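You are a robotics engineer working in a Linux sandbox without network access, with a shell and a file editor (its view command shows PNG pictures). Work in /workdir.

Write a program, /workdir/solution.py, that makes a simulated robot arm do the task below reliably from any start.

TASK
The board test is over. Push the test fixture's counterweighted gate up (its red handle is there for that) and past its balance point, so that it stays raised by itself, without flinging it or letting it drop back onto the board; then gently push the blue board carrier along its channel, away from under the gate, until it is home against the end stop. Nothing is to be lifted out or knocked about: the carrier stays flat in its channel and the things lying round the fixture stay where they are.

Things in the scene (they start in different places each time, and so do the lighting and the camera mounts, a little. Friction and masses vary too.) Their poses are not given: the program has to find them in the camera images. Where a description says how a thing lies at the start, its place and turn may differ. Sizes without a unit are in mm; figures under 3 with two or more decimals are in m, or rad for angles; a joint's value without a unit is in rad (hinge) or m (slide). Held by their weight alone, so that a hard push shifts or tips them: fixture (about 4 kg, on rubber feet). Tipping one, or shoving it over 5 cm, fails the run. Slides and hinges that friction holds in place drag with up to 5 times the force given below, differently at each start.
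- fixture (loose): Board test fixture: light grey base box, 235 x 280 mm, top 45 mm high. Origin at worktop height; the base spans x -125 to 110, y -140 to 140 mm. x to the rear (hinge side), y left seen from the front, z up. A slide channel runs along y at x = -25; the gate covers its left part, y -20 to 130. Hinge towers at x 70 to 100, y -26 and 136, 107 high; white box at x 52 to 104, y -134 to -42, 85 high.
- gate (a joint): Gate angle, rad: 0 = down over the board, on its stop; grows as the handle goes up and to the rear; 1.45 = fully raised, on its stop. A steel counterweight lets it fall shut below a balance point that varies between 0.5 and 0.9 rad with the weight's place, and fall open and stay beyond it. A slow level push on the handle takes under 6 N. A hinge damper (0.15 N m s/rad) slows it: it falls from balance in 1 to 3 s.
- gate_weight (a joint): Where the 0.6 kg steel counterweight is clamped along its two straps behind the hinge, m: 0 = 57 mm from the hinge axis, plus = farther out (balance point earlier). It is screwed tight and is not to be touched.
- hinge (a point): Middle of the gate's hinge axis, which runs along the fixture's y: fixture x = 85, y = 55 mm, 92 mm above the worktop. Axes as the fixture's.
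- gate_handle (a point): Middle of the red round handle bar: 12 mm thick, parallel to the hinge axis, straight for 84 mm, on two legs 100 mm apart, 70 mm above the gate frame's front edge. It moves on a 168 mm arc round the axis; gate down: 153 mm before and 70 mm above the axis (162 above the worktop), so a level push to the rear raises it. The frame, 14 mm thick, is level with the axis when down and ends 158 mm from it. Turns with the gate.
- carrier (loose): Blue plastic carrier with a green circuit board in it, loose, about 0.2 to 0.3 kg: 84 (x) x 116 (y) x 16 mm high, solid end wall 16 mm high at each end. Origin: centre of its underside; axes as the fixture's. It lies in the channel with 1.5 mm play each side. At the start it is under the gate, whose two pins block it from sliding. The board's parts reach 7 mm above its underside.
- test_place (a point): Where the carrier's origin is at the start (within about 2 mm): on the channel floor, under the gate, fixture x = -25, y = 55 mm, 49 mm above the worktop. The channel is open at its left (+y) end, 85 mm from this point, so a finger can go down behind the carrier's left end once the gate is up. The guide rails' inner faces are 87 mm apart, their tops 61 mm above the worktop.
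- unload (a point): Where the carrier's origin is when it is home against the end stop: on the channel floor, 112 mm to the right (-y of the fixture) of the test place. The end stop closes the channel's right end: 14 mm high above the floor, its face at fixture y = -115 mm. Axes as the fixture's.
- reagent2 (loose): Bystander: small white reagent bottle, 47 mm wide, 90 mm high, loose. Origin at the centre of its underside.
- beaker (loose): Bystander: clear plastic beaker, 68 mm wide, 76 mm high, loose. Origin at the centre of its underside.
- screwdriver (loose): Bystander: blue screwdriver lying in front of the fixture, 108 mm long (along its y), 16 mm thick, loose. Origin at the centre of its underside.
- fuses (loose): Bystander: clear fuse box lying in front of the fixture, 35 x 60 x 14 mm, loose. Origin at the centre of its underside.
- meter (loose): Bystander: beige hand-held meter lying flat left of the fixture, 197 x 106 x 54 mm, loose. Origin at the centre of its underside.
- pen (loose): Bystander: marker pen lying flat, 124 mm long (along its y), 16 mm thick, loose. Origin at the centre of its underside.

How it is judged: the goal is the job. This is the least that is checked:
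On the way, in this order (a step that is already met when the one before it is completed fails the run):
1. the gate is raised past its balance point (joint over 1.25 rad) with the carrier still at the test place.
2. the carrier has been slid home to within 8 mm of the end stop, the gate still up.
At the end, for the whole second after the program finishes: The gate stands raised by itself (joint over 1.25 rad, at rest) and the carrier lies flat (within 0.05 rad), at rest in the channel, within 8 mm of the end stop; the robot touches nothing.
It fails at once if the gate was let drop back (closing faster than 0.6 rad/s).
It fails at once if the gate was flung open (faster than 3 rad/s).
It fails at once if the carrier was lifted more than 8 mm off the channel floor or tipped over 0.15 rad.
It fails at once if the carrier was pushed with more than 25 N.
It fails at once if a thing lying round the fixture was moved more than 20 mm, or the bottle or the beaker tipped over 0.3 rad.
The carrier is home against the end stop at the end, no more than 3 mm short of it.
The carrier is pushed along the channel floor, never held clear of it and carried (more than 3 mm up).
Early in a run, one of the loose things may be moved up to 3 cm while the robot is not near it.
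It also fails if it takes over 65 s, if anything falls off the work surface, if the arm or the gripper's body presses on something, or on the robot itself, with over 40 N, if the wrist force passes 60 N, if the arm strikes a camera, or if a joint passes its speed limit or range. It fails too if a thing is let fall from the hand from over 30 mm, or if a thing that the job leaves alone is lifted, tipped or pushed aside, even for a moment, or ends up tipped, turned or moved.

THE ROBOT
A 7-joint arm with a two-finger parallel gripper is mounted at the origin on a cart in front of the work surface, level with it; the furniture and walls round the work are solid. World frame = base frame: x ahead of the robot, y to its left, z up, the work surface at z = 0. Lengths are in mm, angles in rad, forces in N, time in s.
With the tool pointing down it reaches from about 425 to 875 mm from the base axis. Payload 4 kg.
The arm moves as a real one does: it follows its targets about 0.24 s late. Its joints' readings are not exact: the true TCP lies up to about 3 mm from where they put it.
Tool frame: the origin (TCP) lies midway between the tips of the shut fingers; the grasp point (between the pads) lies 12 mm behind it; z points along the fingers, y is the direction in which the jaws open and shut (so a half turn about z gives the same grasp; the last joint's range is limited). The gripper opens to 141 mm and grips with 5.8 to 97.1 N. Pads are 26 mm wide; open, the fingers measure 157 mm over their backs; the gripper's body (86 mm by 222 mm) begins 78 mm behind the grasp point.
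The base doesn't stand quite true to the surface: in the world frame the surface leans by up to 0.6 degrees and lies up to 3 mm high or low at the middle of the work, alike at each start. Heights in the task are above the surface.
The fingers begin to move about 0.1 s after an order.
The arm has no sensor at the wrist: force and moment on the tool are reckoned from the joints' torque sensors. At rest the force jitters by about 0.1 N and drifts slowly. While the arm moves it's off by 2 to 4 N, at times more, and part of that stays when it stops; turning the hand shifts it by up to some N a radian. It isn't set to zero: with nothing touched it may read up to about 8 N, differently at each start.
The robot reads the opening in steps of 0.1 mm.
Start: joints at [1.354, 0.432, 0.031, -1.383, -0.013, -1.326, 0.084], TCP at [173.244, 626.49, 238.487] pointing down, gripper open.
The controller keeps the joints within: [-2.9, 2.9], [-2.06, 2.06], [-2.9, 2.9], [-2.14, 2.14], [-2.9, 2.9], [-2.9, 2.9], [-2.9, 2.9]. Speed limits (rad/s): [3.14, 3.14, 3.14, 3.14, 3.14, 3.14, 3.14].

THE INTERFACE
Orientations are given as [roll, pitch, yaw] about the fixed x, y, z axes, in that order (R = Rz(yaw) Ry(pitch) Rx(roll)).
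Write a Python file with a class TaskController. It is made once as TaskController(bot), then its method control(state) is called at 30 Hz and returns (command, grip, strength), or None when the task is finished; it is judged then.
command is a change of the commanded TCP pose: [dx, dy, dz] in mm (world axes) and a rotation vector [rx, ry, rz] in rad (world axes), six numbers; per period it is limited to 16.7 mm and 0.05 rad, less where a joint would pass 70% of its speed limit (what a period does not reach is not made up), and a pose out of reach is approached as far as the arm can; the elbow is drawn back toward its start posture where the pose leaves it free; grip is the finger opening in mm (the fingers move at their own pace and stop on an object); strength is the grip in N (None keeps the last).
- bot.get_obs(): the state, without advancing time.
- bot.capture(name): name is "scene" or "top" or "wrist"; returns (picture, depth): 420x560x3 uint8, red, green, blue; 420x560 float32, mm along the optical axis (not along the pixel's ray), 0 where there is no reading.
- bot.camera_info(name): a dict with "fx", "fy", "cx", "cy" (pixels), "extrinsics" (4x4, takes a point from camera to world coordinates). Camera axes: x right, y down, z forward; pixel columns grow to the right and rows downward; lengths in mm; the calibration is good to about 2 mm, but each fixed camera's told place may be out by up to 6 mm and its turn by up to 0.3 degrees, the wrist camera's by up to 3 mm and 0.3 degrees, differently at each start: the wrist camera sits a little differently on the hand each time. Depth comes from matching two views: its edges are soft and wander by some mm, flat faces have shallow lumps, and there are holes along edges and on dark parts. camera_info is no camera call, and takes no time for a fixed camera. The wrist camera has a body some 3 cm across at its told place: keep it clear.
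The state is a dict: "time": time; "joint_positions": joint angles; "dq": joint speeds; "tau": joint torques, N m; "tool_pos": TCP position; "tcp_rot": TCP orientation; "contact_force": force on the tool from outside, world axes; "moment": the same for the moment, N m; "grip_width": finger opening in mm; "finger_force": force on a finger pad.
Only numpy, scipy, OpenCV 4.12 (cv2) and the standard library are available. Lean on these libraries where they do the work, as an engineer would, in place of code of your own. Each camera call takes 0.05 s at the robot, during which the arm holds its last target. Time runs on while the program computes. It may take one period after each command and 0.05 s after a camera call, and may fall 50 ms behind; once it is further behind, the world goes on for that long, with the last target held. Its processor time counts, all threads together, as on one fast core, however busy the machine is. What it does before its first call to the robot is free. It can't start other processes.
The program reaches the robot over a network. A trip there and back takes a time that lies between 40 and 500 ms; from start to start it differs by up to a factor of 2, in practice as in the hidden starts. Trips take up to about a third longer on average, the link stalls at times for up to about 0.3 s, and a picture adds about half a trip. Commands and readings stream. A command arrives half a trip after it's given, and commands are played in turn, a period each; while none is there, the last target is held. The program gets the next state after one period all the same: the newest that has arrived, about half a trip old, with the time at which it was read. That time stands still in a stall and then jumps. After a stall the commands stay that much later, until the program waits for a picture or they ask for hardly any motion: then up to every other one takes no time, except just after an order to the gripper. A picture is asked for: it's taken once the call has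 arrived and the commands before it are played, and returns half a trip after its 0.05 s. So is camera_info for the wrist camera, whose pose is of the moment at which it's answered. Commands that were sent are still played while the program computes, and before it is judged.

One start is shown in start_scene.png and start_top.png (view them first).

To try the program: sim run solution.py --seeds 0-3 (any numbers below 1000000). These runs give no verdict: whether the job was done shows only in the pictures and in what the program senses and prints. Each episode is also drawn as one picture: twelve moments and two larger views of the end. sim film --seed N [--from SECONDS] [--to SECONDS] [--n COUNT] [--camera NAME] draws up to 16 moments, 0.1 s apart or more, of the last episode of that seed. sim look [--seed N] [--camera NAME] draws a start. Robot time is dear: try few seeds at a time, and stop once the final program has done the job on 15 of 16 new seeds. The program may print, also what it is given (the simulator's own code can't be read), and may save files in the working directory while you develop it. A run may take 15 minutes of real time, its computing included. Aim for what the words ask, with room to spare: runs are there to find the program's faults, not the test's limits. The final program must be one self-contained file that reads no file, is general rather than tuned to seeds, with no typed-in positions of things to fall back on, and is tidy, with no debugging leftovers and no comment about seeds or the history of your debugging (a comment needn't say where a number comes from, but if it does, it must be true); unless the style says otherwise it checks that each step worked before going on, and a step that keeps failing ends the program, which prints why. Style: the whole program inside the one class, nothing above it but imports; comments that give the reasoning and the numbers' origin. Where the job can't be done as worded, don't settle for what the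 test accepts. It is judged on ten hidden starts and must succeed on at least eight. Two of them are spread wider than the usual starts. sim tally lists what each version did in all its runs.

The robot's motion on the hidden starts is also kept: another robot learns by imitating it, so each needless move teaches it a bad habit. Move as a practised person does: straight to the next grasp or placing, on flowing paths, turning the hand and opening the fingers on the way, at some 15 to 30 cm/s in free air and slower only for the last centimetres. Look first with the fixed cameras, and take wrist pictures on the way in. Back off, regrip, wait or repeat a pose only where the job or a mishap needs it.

View /workdir/start_scene.png

View /workdir/start_top.png

```bash
cd /workdir; ls -la; sim --help; sim run --help; sim look --help; sim film --help; nproc; python3 -c "import matplotlib; print(matplotlib.__version__)"
```

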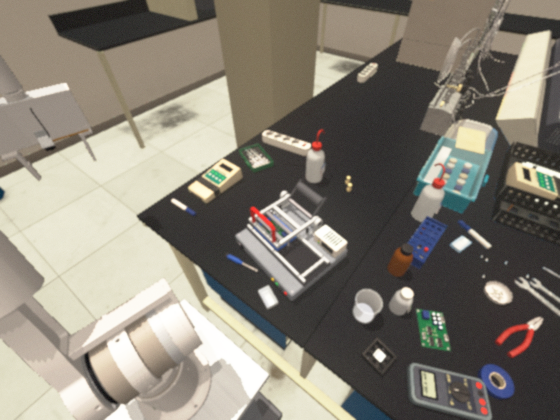

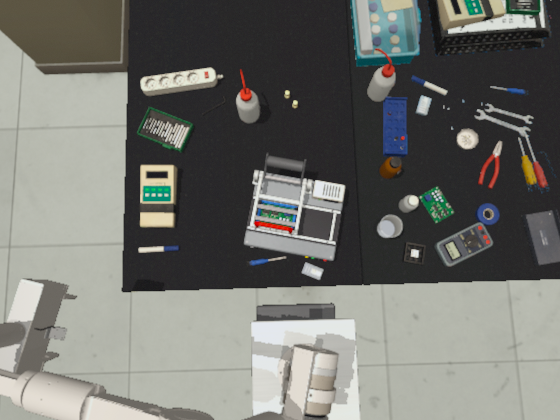

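```text
total 680
drwxr-xr-x  3 agent agent   4096 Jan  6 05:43 .
drwxr-xr-x 23 root  root    4096 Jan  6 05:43 ..
drwxr-xr-x  2 agent agent   4096 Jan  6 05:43 pics
-rw-r--r--  1 agent agent 383661 Jan  1  1970 start_scene.png
-rw-r--r--  1 agent agent 295525 Jan  1  1970 start_top.png
usage: sim [-h] {run,look,film,tally} ...

positional arguments:
  {run,look,film,tally}

options:
  -h, --help            show this help message and exit
usage: sim run [-h] [--seeds SEEDS] [--film] program

positional arguments:
  program

options:
  -h, --help     show this help message and exit
  --seeds SEEDS
  --film
usage: sim look [-h] [--seed SEED] [--camera CAMERA]

options:
  -h, --help       show this help message and exit
  --seed SEED
  --camera CAMERA
usage: sim film [-h] [--seed SEED] [--from START] [--to STOP] [--n N]
                [--camera CAMERA]

options:
  -h, --help       show this help message and exit
  --seed SEED
  --from START
  --to STOP
  --n N
  --camera CAMERA
4
Traceback (most recent call last):
  File "<string>", line 1, in <module>
    import matplotlib; print(matplotlib.__version__)
    ^^^^^^^^^^^^^^^^^
ModuleNotFoundError: No module named 'matplotlib'
```

```bash
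cd /workdir; mkdir -p data; cat > probe.py <<'E'
import numpy as np, pickle, time, os, glob
class TaskController:
    def __init__(s,bot):
        s.bot=bot
    def control(s,st):
        d={'st':st}
        for n in ('top','scene','wrist'):
            d[n]=(s.bot.capture(n),s.bot.camera_info(n)); print(n,s.bot.get_obs()['time'])
        print(st)
        print({n:d[n][1] for n in ('top','scene','wrist')})
        pickle.dump(d,open('data/p_%d.pkl'%(time.time()*1000),'wb'))
        return None
E
sim run probe.py --seeds 0-3; ls data pics; sim look --seed 1 --camera wrist
```

```text
seed 0: ran (2.06 s)
  peaks (forces smoothed over 0.04 s; joint_speed as a share of its limit): {'wrist_N': 0.72, 'joint_speed': 0.0}
  printed:
    top 0.1583
    scene 0.375
    wrist 0.7083
    {'time': 0.0, 'joint_positions': array([ 1.3508022 ,  0.43729354,  0.03423726, -1.38811971, -0.0131782 ,
           -1.32365553,  0.08549823]), 'dq': array([-1.17310094e-04, -7.00750095e-03, -1.27000000e-03,  6.14332894e-03,
           -1.42925437e-03,  3.39202976e-03, -7.70865830e-05]), 'tau': array([  0.80648819, -36.53231864,  -1.30282468,  15.38547447,
            -1.17350428,  -0.9884074 ,  -0.14286123]), 'tool_pos': array([172.93057509, 625.30567987, 233.14366896]), 'tcp_rot': array([-3.14047325,  0.00734677,  1.29964842]), 'contact_force': array([ 2.01460606,  2.55344936, -4.19291153]), 'moment': array([ 0.33061895, -0.51968067, -0.15913139]), 'finger_force': 0.0, 'grip_width': 140.452}
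    {'top': {'fx': 466.86162079068254, 'fy': 466.86162079068254, 'cx': 276.86261217990744, 'cy': 204.97944298619421, 'extrinsics': array([[ 2.60639824e-03, -9.86842889e-01,  1.61661126e-01,
             2.85347690e+02],
           [-9.99980198e-01, -3.49807158e-03, -5.23131595e-03,
             8.17444195e+01],
           [ 5.72798914e-03, -1.61644290e-01, -9.86832465e-01,
             1.46640646e+03],
           [ 0.00000000e+00,  0.00000000e+00,  0.00000000e+00,
             1.00000000e+00]])}, 'scene': {'fx': 278.6794125402861, 'fy': 278.6794125402861, 'cx': 284.011169824042, 'cy': 211.01650453021827, 'extrinsics': array([[ 5.89573934e-01, -6.20759456e-01,  5.16778747e-01,
             4.85488502e+01],
           [-8.07492178e-01, -4.37977875e-01,  3.95135120e-01,
            -2.84669053e+02],
           [-1.89462046e-02, -6.50256164e-01, -7.59478744e-01,
             7.46445214e+02],
           [ 0.00000000e+00,  0.00000000e+00,  0.00000000e+00,
             1.00000000e+00]])}, 'wrist': {'fx': 332.91372619573156, 'fy': 332.91372619573156, 'cx': 273.60780352918226, 'cy': 215.047005601491, 'extrinsics': array([[ 9.63672771e-01, -2.60471908e-01, -5.90692441e-02,
             1.95177660e+02],
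           [-2.67084701e-01, -9.40421582e-01, -2.10411528e-01,
             6.89810099e+02],
           [-7.43699747e-04,  2.18544352e-01, -9.75826733e-01,
             4.29438262e+02],
           [ 0.00000000e+00,  0.00000000e+00,  0.00000000e+00,
             1.00000000e+00]])}}
seed 1: ran (1.85 s)
  peaks (forces smoothed over 0.04 s; joint_speed as a share of its limit): {'wrist_N': 0.72, 'joint_speed': 0.0}
  printed:
    top 0.1167
    scene 0.2917
    wrist 0.5167
    {'time': 0.0, 'joint_positions': array([ 1.35080504,  0.43729615,  0.0342333 , -1.38812253, -0.01317739,
           -1.32364802,  0.08549262]), 'dq': array([ 4.08578506e-05, -6.60581101e-03,  7.93608029e-04,  7.07904275e-03,
           -1.29348194e-03,  2.57101464e-03,  2.32793250e-04]), 'tau': array([  0.57934497, -33.832994  ,  -1.08692383,  16.27011528,
            -1.65545463,   0.51400919,  -0.1351331 ]), 'tool_pos': array([172.93095131, 625.30667214, 233.14088873]), 'tcp_rot': array([-3.14047383,  0.00734467,  1.29965311]), 'contact_force': array([ 0.01594822, -3.3744383 , -1.10656541]), 'moment': array([-0.1621398 ,  0.04024503, -0.14746966]), 'finger_force': 0.0, 'grip_width': 140.452}
    {'top': {'fx': 466.86162079068254, 'fy': 466.86162079068254, 'cx': 276.86261217990744, 'cy': 204.97944298619421, 'extrinsics': array([[-1.91564662e-02, -9.90204849e-01,  1.38301800e-01,
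             2.85133497e+02],
           [-9.99790553e-01,  1.79752935e-02, -9.78462420e-03,
             7.10377335e+01],
           [ 7.20276689e-03, -1.38460271e-01, -9.90341796e-01,
             1.46196079e+03],
           [ 0.00000000e+00,  0.00000000e+00,  0.00000000e+00,
             1.00000000e+00]])}, 'scene': {'fx': 278.6794125402861, 'fy': 278.6794125402861, 'cx': 284.011169824042, 'cy': 211.01650453021827, 'extrinsics': array([[ 5.98375042e-01, -6.00208523e-01,  5.30751389e-01,
             6.47142623e+01],
           [-8.01215715e-01, -4.48940383e-01,  3.95608278e-01,
            -2.66274652e+02],
           [ 8.28271507e-04, -6.61968475e-01, -7.49531222e-01,
             7.49082758e+02],
           [ 0.00000000e+00,  0.00000000e+00,  0.00000000e+00,
             1.00000000e+00]])}, 'wrist': {'fx': 332.91372619573156, 'fy': 332.91372619573156, 'cx': 273.60780352918226, 'cy': 215.047005601491, 'extrinsics': array([[ 9.63661332e-01, -2.60494391e-01, -5.91566475e-02,
             1.95184572e+02],
           [-2.67125812e-01, -9.40391640e-01, -2.10493144e-01,
             6.89803450e+02],
           [-7.98133274e-04,  2.18646372e-01, -9.75803836e-01,
             4.29380322e+02],
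           [ 0.00000000e+00,  0.00000000e+00,  0.00000000e+00,
             1.00000000e+00]])}}
seed 2: ran (2.11 s)
  peaks (forces smoothed over 0.04 s; joint_speed as a share of its limit): {'wrist_N': 0.72, 'joint_speed': 0.0}
  printed:
    top 0.225
    scene 0.425
    wrist 0.75
    {'time': 0.0, 'joint_positions': array([ 1.35080887,  0.43729624,  0.03423512, -1.38811997, -0.01318049,
           -1.32364574,  0.08549451]), 'dq': array([ 0.00163857, -0.00617426,  0.00027398,  0.00535479, -0.00142701,
            0.00201912, -0.00010155]), 'tau': array([ -0.14040676, -35.96293686,  -2.11226595,  16.4760086 ,
            -2.10116134,  -0.14267903,  -0.04149962]), 'tool_pos': array([172.9290118 , 625.30957617, 233.14198945]), 'tcp_rot': array([-3.14047565,  0.00733973,  1.29965743]), 'contact_force': array([-0.16241585, -0.51289194, -3.84844528]), 'moment': array([ 0.12677458,  0.27357944, -0.04369107]), 'finger_force': 0.0, 'grip_width': 140.452}
    {'top': {'fx': 466.86162079068254, 'fy': 466.86162079068254, 'cx': 276.86261217990744, 'cy': 204.97944298619421, 'extrinsics': array([[-2.91120613e-02, -9.87053479e-01,  1.57727353e-01,
             2.71343503e+02],
           [-9.99568884e-01,  2.93489386e-02, -8.27622343e-04,
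             6.36172108e+01],
           [-3.81222288e-03, -1.57683448e-01, -9.87482353e-01,
             1.49082719e+03],
           [ 0.00000000e+00,  0.00000000e+00,  0.00000000e+00,
             1.00000000e+00]])}, 'scene': {'fx': 278.6794125402861, 'fy': 278.6794125402861, 'cx': 284.011169824042, 'cy': 211.01650453021827, 'extrinsics': array([[ 6.01259631e-01, -6.04818712e-01,  5.22188837e-01,
             4.38654747e+01],
           [-7.99036935e-01, -4.59331545e-01,  3.88013541e-01,
            -2.84938071e+02],
           [ 5.17995493e-03, -6.50545046e-01, -7.59450005e-01,
             7.55028379e+02],
           [ 0.00000000e+00,  0.00000000e+00,  0.00000000e+00,
             1.00000000e+00]])}, 'wrist': {'fx': 332.91372619573156, 'fy': 332.91372619573156, 'cx': 273.60780352918226, 'cy': 215.047005601491, 'extrinsics': array([[ 9.63670584e-01, -2.60475732e-01, -5.90880562e-02,
             1.95178540e+02],
           [-2.67092592e-01, -9.40405498e-01, -2.10473386e-01,
             6.89800134e+02],
           [-7.43523804e-04,  2.18608993e-01, -9.75812254e-01,
             4.29410439e+02],
           [ 0.00000000e+00,  0.00000000e+00,  0.00000000e+00,
             1.00000000e+00]])}}
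seed 3: ran (2.07 s)
  peaks (forces smoothed over 0.04 s; joint_speed as a share of its limit): {'wrist_N': 0.72, 'joint_speed': 0.0}
  printed:
    top 0.1583
    scene 0.3583
    wrist 0.725
    {'time': 0.0, 'joint_positions': array([ 1.35080611,  0.43729573,  0.03423229, -1.38812029, -0.01317357,
           -1.32364951,  0.08549541]), 'dq': array([ 0.00107398, -0.00596078, -0.00058767,  0.00560663, -0.00195103,
            0.00109188, -0.00024261]), 'tau': array([ 7.17725698e-01, -3.28276729e+01, -1.16099613e+00,  1.38186326e+01,
           -1.24223913e+00, -3.69081333e-01, -2.48767725e-02]), 'tool_pos': array([172.92963016, 625.30734033, 233.1419705 ]), 'tcp_rot': array([-3.14047051,  0.00734382,  1.29964951]), 'contact_force': array([1.49107855, 0.61838826, 1.35880772]), 'moment': array([ 0.08678016, -0.12448878, -0.04767936]), 'finger_force': 0.0, 'grip_width': 140.452}
    {'top': {'fx': 466.86162079068254, 'fy': 466.86162079068254, 'cx': 276.86261217990744, 'cy': 204.97944298619421, 'extrinsics': array([[-1.23837563e-02, -9.89322757e-01,  1.45214066e-01,
             2.86604679e+02],
           [-9.99923086e-01,  1.23514060e-02, -1.12438680e-03,
             6.31728310e+01],
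           [-6.81216430e-04, -1.45216821e-01, -9.89399621e-01,
             1.48577838e+03],
           [ 0.00000000e+00,  0.00000000e+00,  0.00000000e+00,
             1.00000000e+00]])}, 'scene': {'fx': 278.6794125402861, 'fy': 278.6794125402861, 'cx': 284.011169824042, 'cy': 211.01650453021827, 'extrinsics': array([[ 6.40505324e-01, -5.68613422e-01,  5.16170230e-01,
             5.34093338e+01],
           [-7.67607613e-01, -4.94210989e-01,  4.08085839e-01,
            -2.73246610e+02],
           [ 2.30539150e-02, -6.57597350e-01, -7.53016761e-01,
             7.59270754e+02],
           [ 0.00000000e+00,  0.00000000e+00,  0.00000000e+00,
             1.00000000e+00]])}, 'wrist': {'fx': 332.91372619573156, 'fy': 332.91372619573156, 'cx': 273.60780352918226, 'cy': 215.047005601491, 'extrinsics': array([[ 9.63672565e-01, -2.60468930e-01, -5.90857369e-02,
             1.95175274e+02],
           [-2.67085436e-01, -9.40410835e-01, -2.10458621e-01,
             6.89805684e+02],
           [-7.46935406e-04,  2.18594139e-01, -9.75815579e-01,
             4.29412466e+02],
           [ 0.00000000e+00,  0.00000000e+00,  0.00000000e+00,
             1.00000000e+00]])}}
4 run
data:
p_1799214235060.pkl
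p_1799214235899.pkl
p_1799214236094.pkl
p_1799214236143.pkl

pics:
picture: /workdir/pics/look_1.png
```

```bash
cd /workdir; cat > viz.py <<'E'
import numpy as np, pickle, glob, cv2
def cloud(depth,ci):
    v,u=np.mgrid[:420,:560]
    P=np.stack([(u-ci['cx'])/ci['fx']*depth,(v-ci['cy'])/ci['fy']*depth,depth],-1)
    E=ci['extrinsics']; return P@E[:3,:3].T+E[:3,3]
if __name__=='__main__':
  rows=[]
  for f in sorted(glob.glob('data/p_*'))[:4]:
    d=pickle.load(open(f,'rb')); row=[]
    for n,(x,y) in (('top',(220,130)),('scene',(210,160))):
        (im,dp),ci=d[n]; W=cloud(dp,ci)
        z=cv2.applyColorMap(np.clip(W[...,2]/180*255,0,255).astype('u1'),cv2.COLORMAP_JET); z[dp==0]=0
        for a in (im[...,::-1],z): row.append(cv2.resize(a[y:y+160,x:x+160],None,fx=3,fy=3,interpolation=cv2.INTER_CUBIC if a is not z else 0))
    rows.append(np.hstack(row))
  cv2.imwrite('pics/a.png',np.vstack(rows))
E
python3 viz.py
```

View /workdir/pics/a.png

View /workdir/pics/look_1.png

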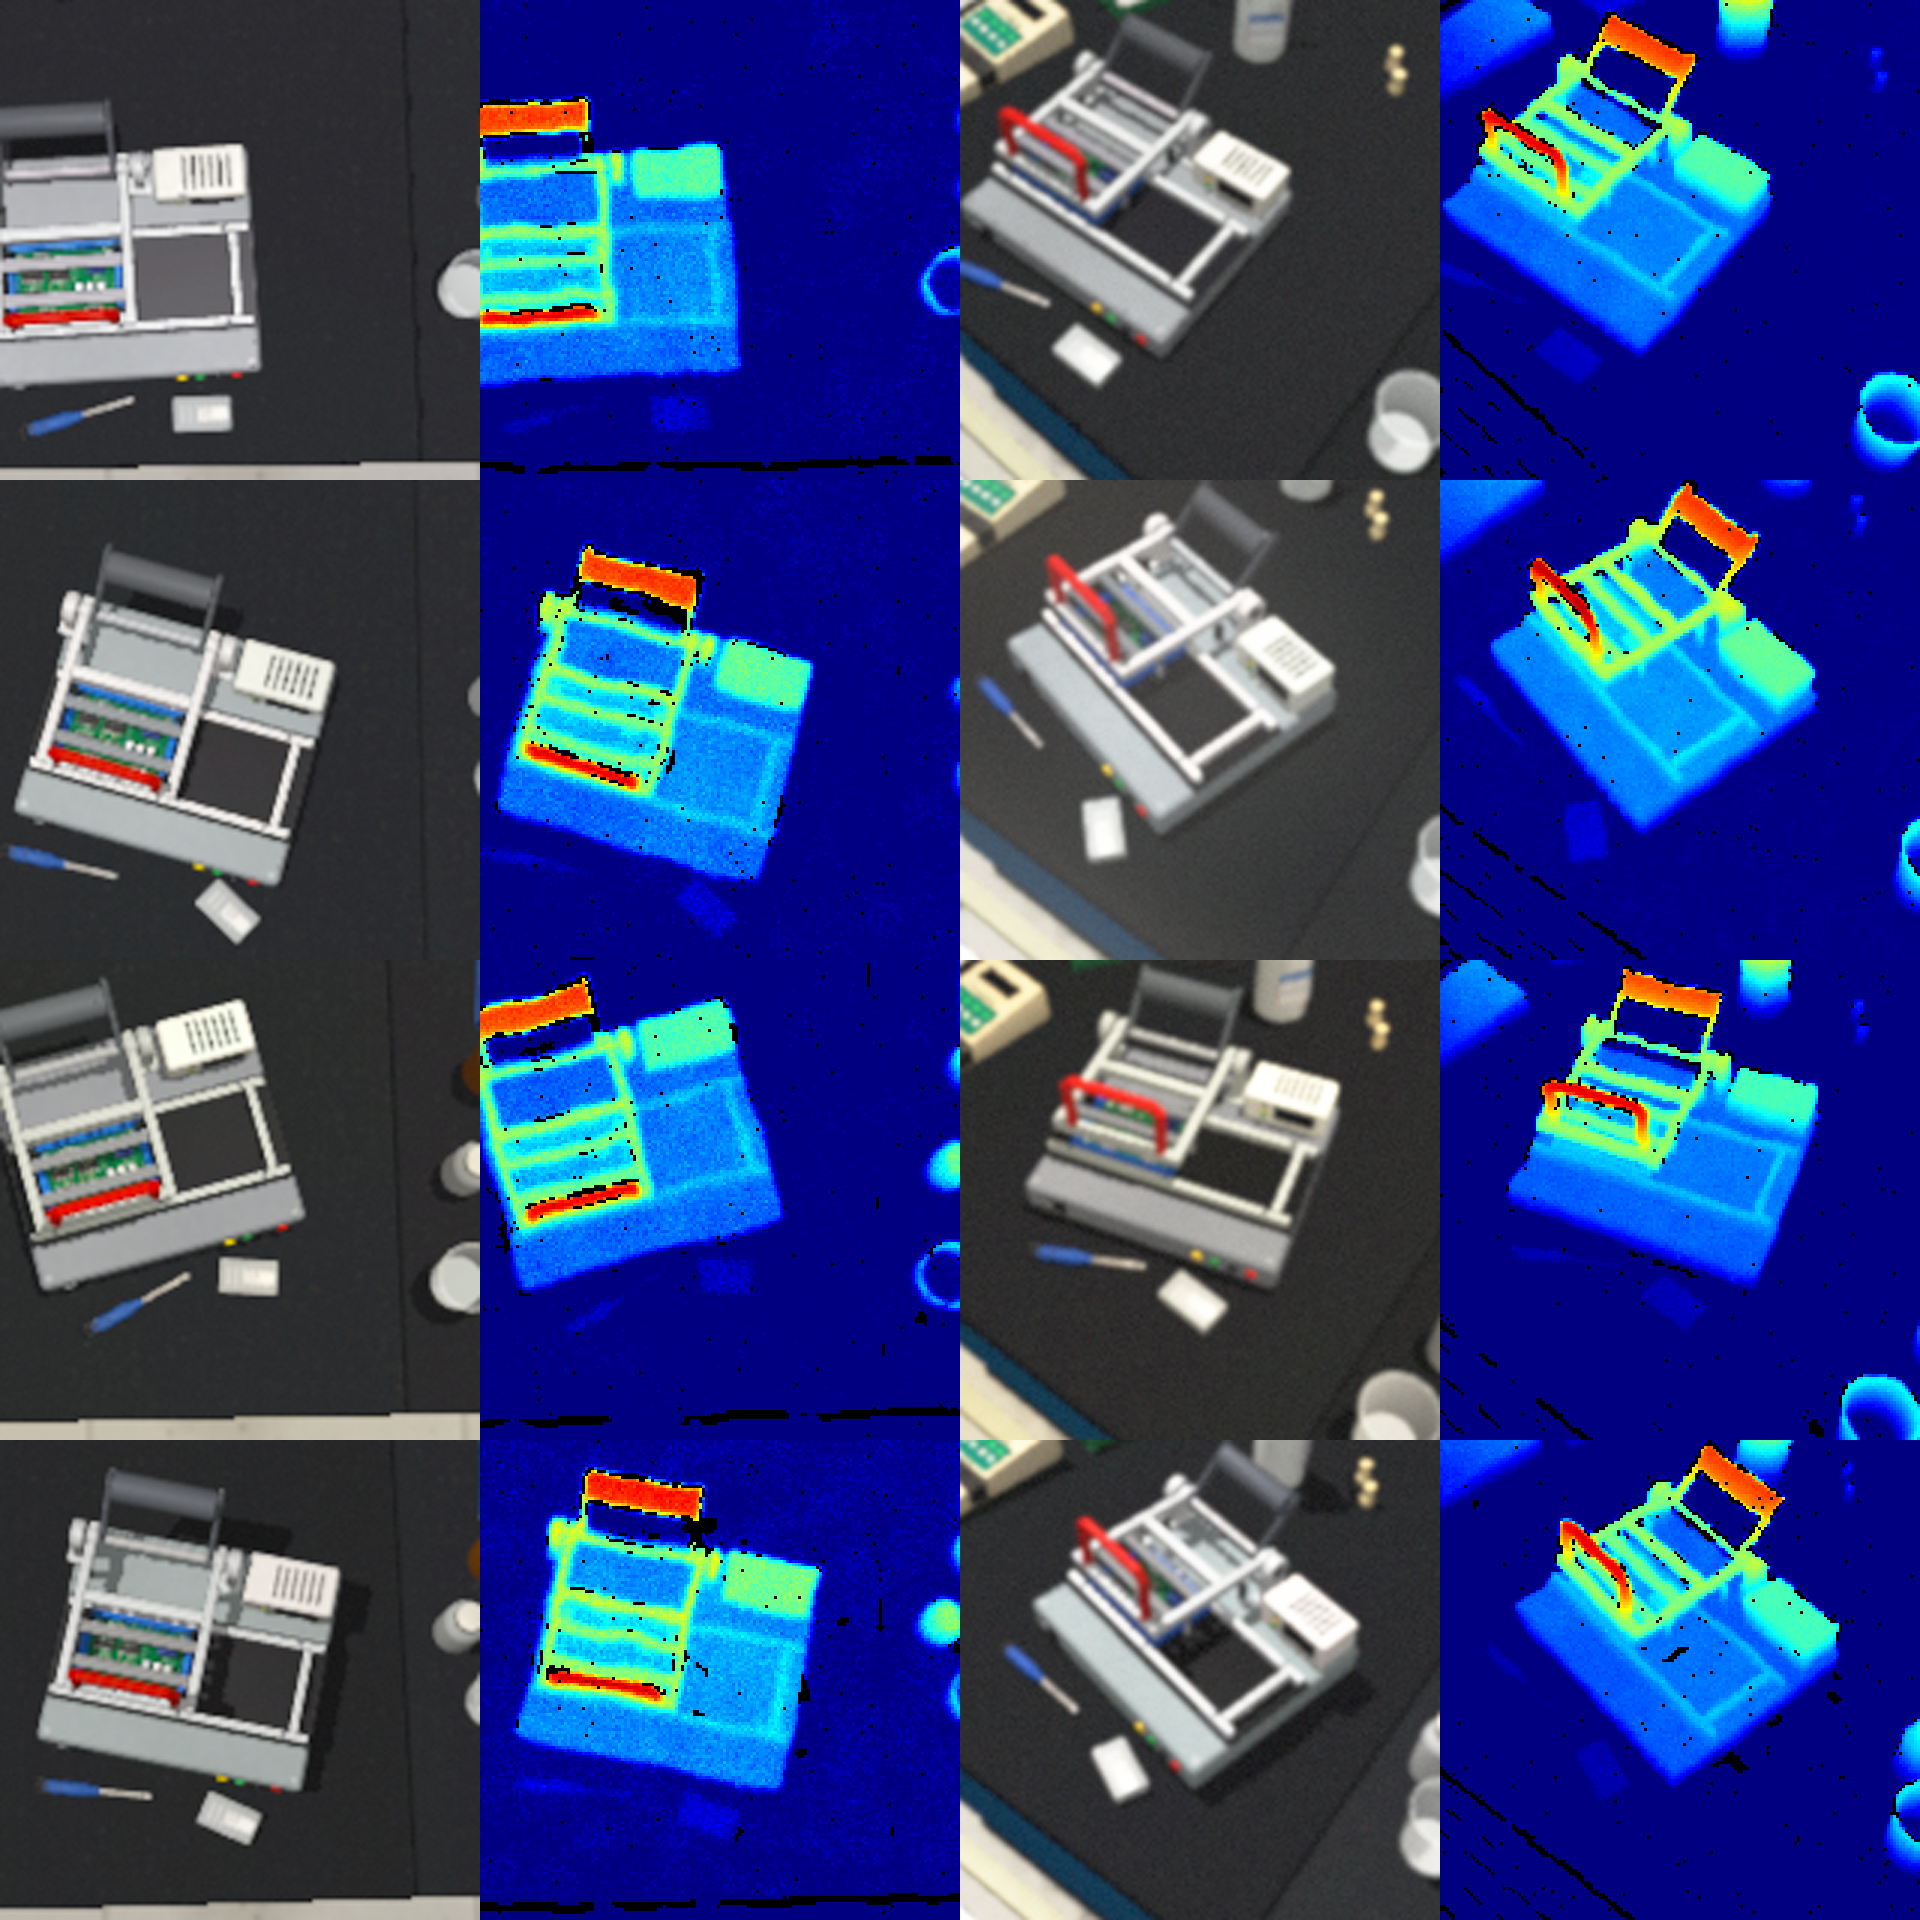

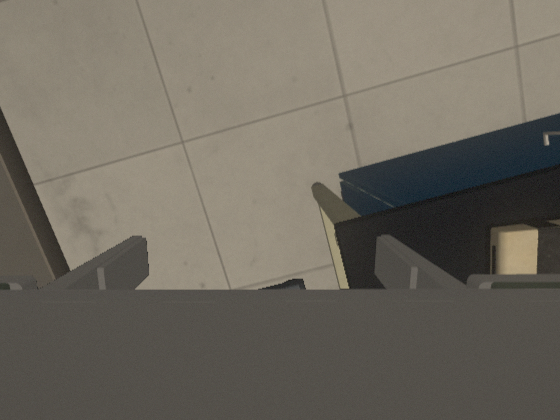

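```bash
cd /workdir; cat > v2.py <<'E'
from viz import *
rows=[]
for f in sorted(glob.glob('data/p_*'))[:4]:
    d=pickle.load(open(f,'rb')); row=[]
    for n in ('top','scene'):
        (im,dp),ci=d[n]; W=cloud(dp,ci); r,g,b=[im[...,i].astype(int) for i in range(3)]
        m=(r>1.8*g)&(r>1.8*b)&(r>70)&(dp>0)&(W[...,2]>140)&(W[...,2]<180)&(abs(W[...,1])<300)&(W[...,0]<650)
        P=W[m]; c=P.mean(0); ax=np.linalg.svd(P[:,:2]-c[:2])[2][0]
        print(n,len(P),c.round(1),np.arctan(ax[0]/-ax[1]).round(3))
        T=W[(dp>0)&(abs(W[...,2])<15)&(W[...,0]>380)&(W[...,0]<900)&(abs(W[...,1])<400)]
        for i in range(3):
          A=np.c_[T[:,:2]-[600,0],np.ones(len(T))]; k=np.linalg.lstsq(A,T[:,2],rcond=None)[0]; e=T[:,2]-A@k; T=T[abs(e)<2*e.std()]
        print('  plane',k.round(4),e.std().round(2))
    print(d['scene'][1]['extrinsics'][:3,3])
E
python3 v2.py
```

```text
top 116 [396.4 172.8 154.5] 0.046
  plane [-6.0000e-04 -6.3000e-03 -2.2299e+00] 3.2
scene 103 [394.8 168.4 155.8] 0.05
  plane [ 0.0044 -0.007  -2.2816] 1.45
[  53.40933376 -273.24660971  759.27075412]
top 120 [443.3 142.3 155.5] -0.303
  plane [ 0.0023 -0.0033 -1.4504] 3.13
scene 106 [434.6 129.9 160.8] -0.283
  plane [-0.0023  0.0013  0.0535] 1.42
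[  48.54885024 -284.66905272  746.44521439]
top 117 [455.7 125.7 153.8] 0.229
  plane [ 1.4000e-03 -2.0000e-04 -3.5418e+00] 3.1
scene 119 [463.8 110.1 156.1] 0.265
  plane [ 3.0000e-03 -1.0000e-04 -4.9133e+00] 1.55
[  64.71426229 -266.2746521   749.08275783]
top 116 [468.3 107.8 157.9] -0.195
  plane [ 3.2000e-03 -1.7000e-03  2.5815e+00] 3.12
scene 103 [459.4 107.8 155.3] -0.257
  plane [ 3.0000e-03  1.2000e-03 -5.6929e+00] 1.5
[  43.86547472 -284.93807138  755.02837926]
```

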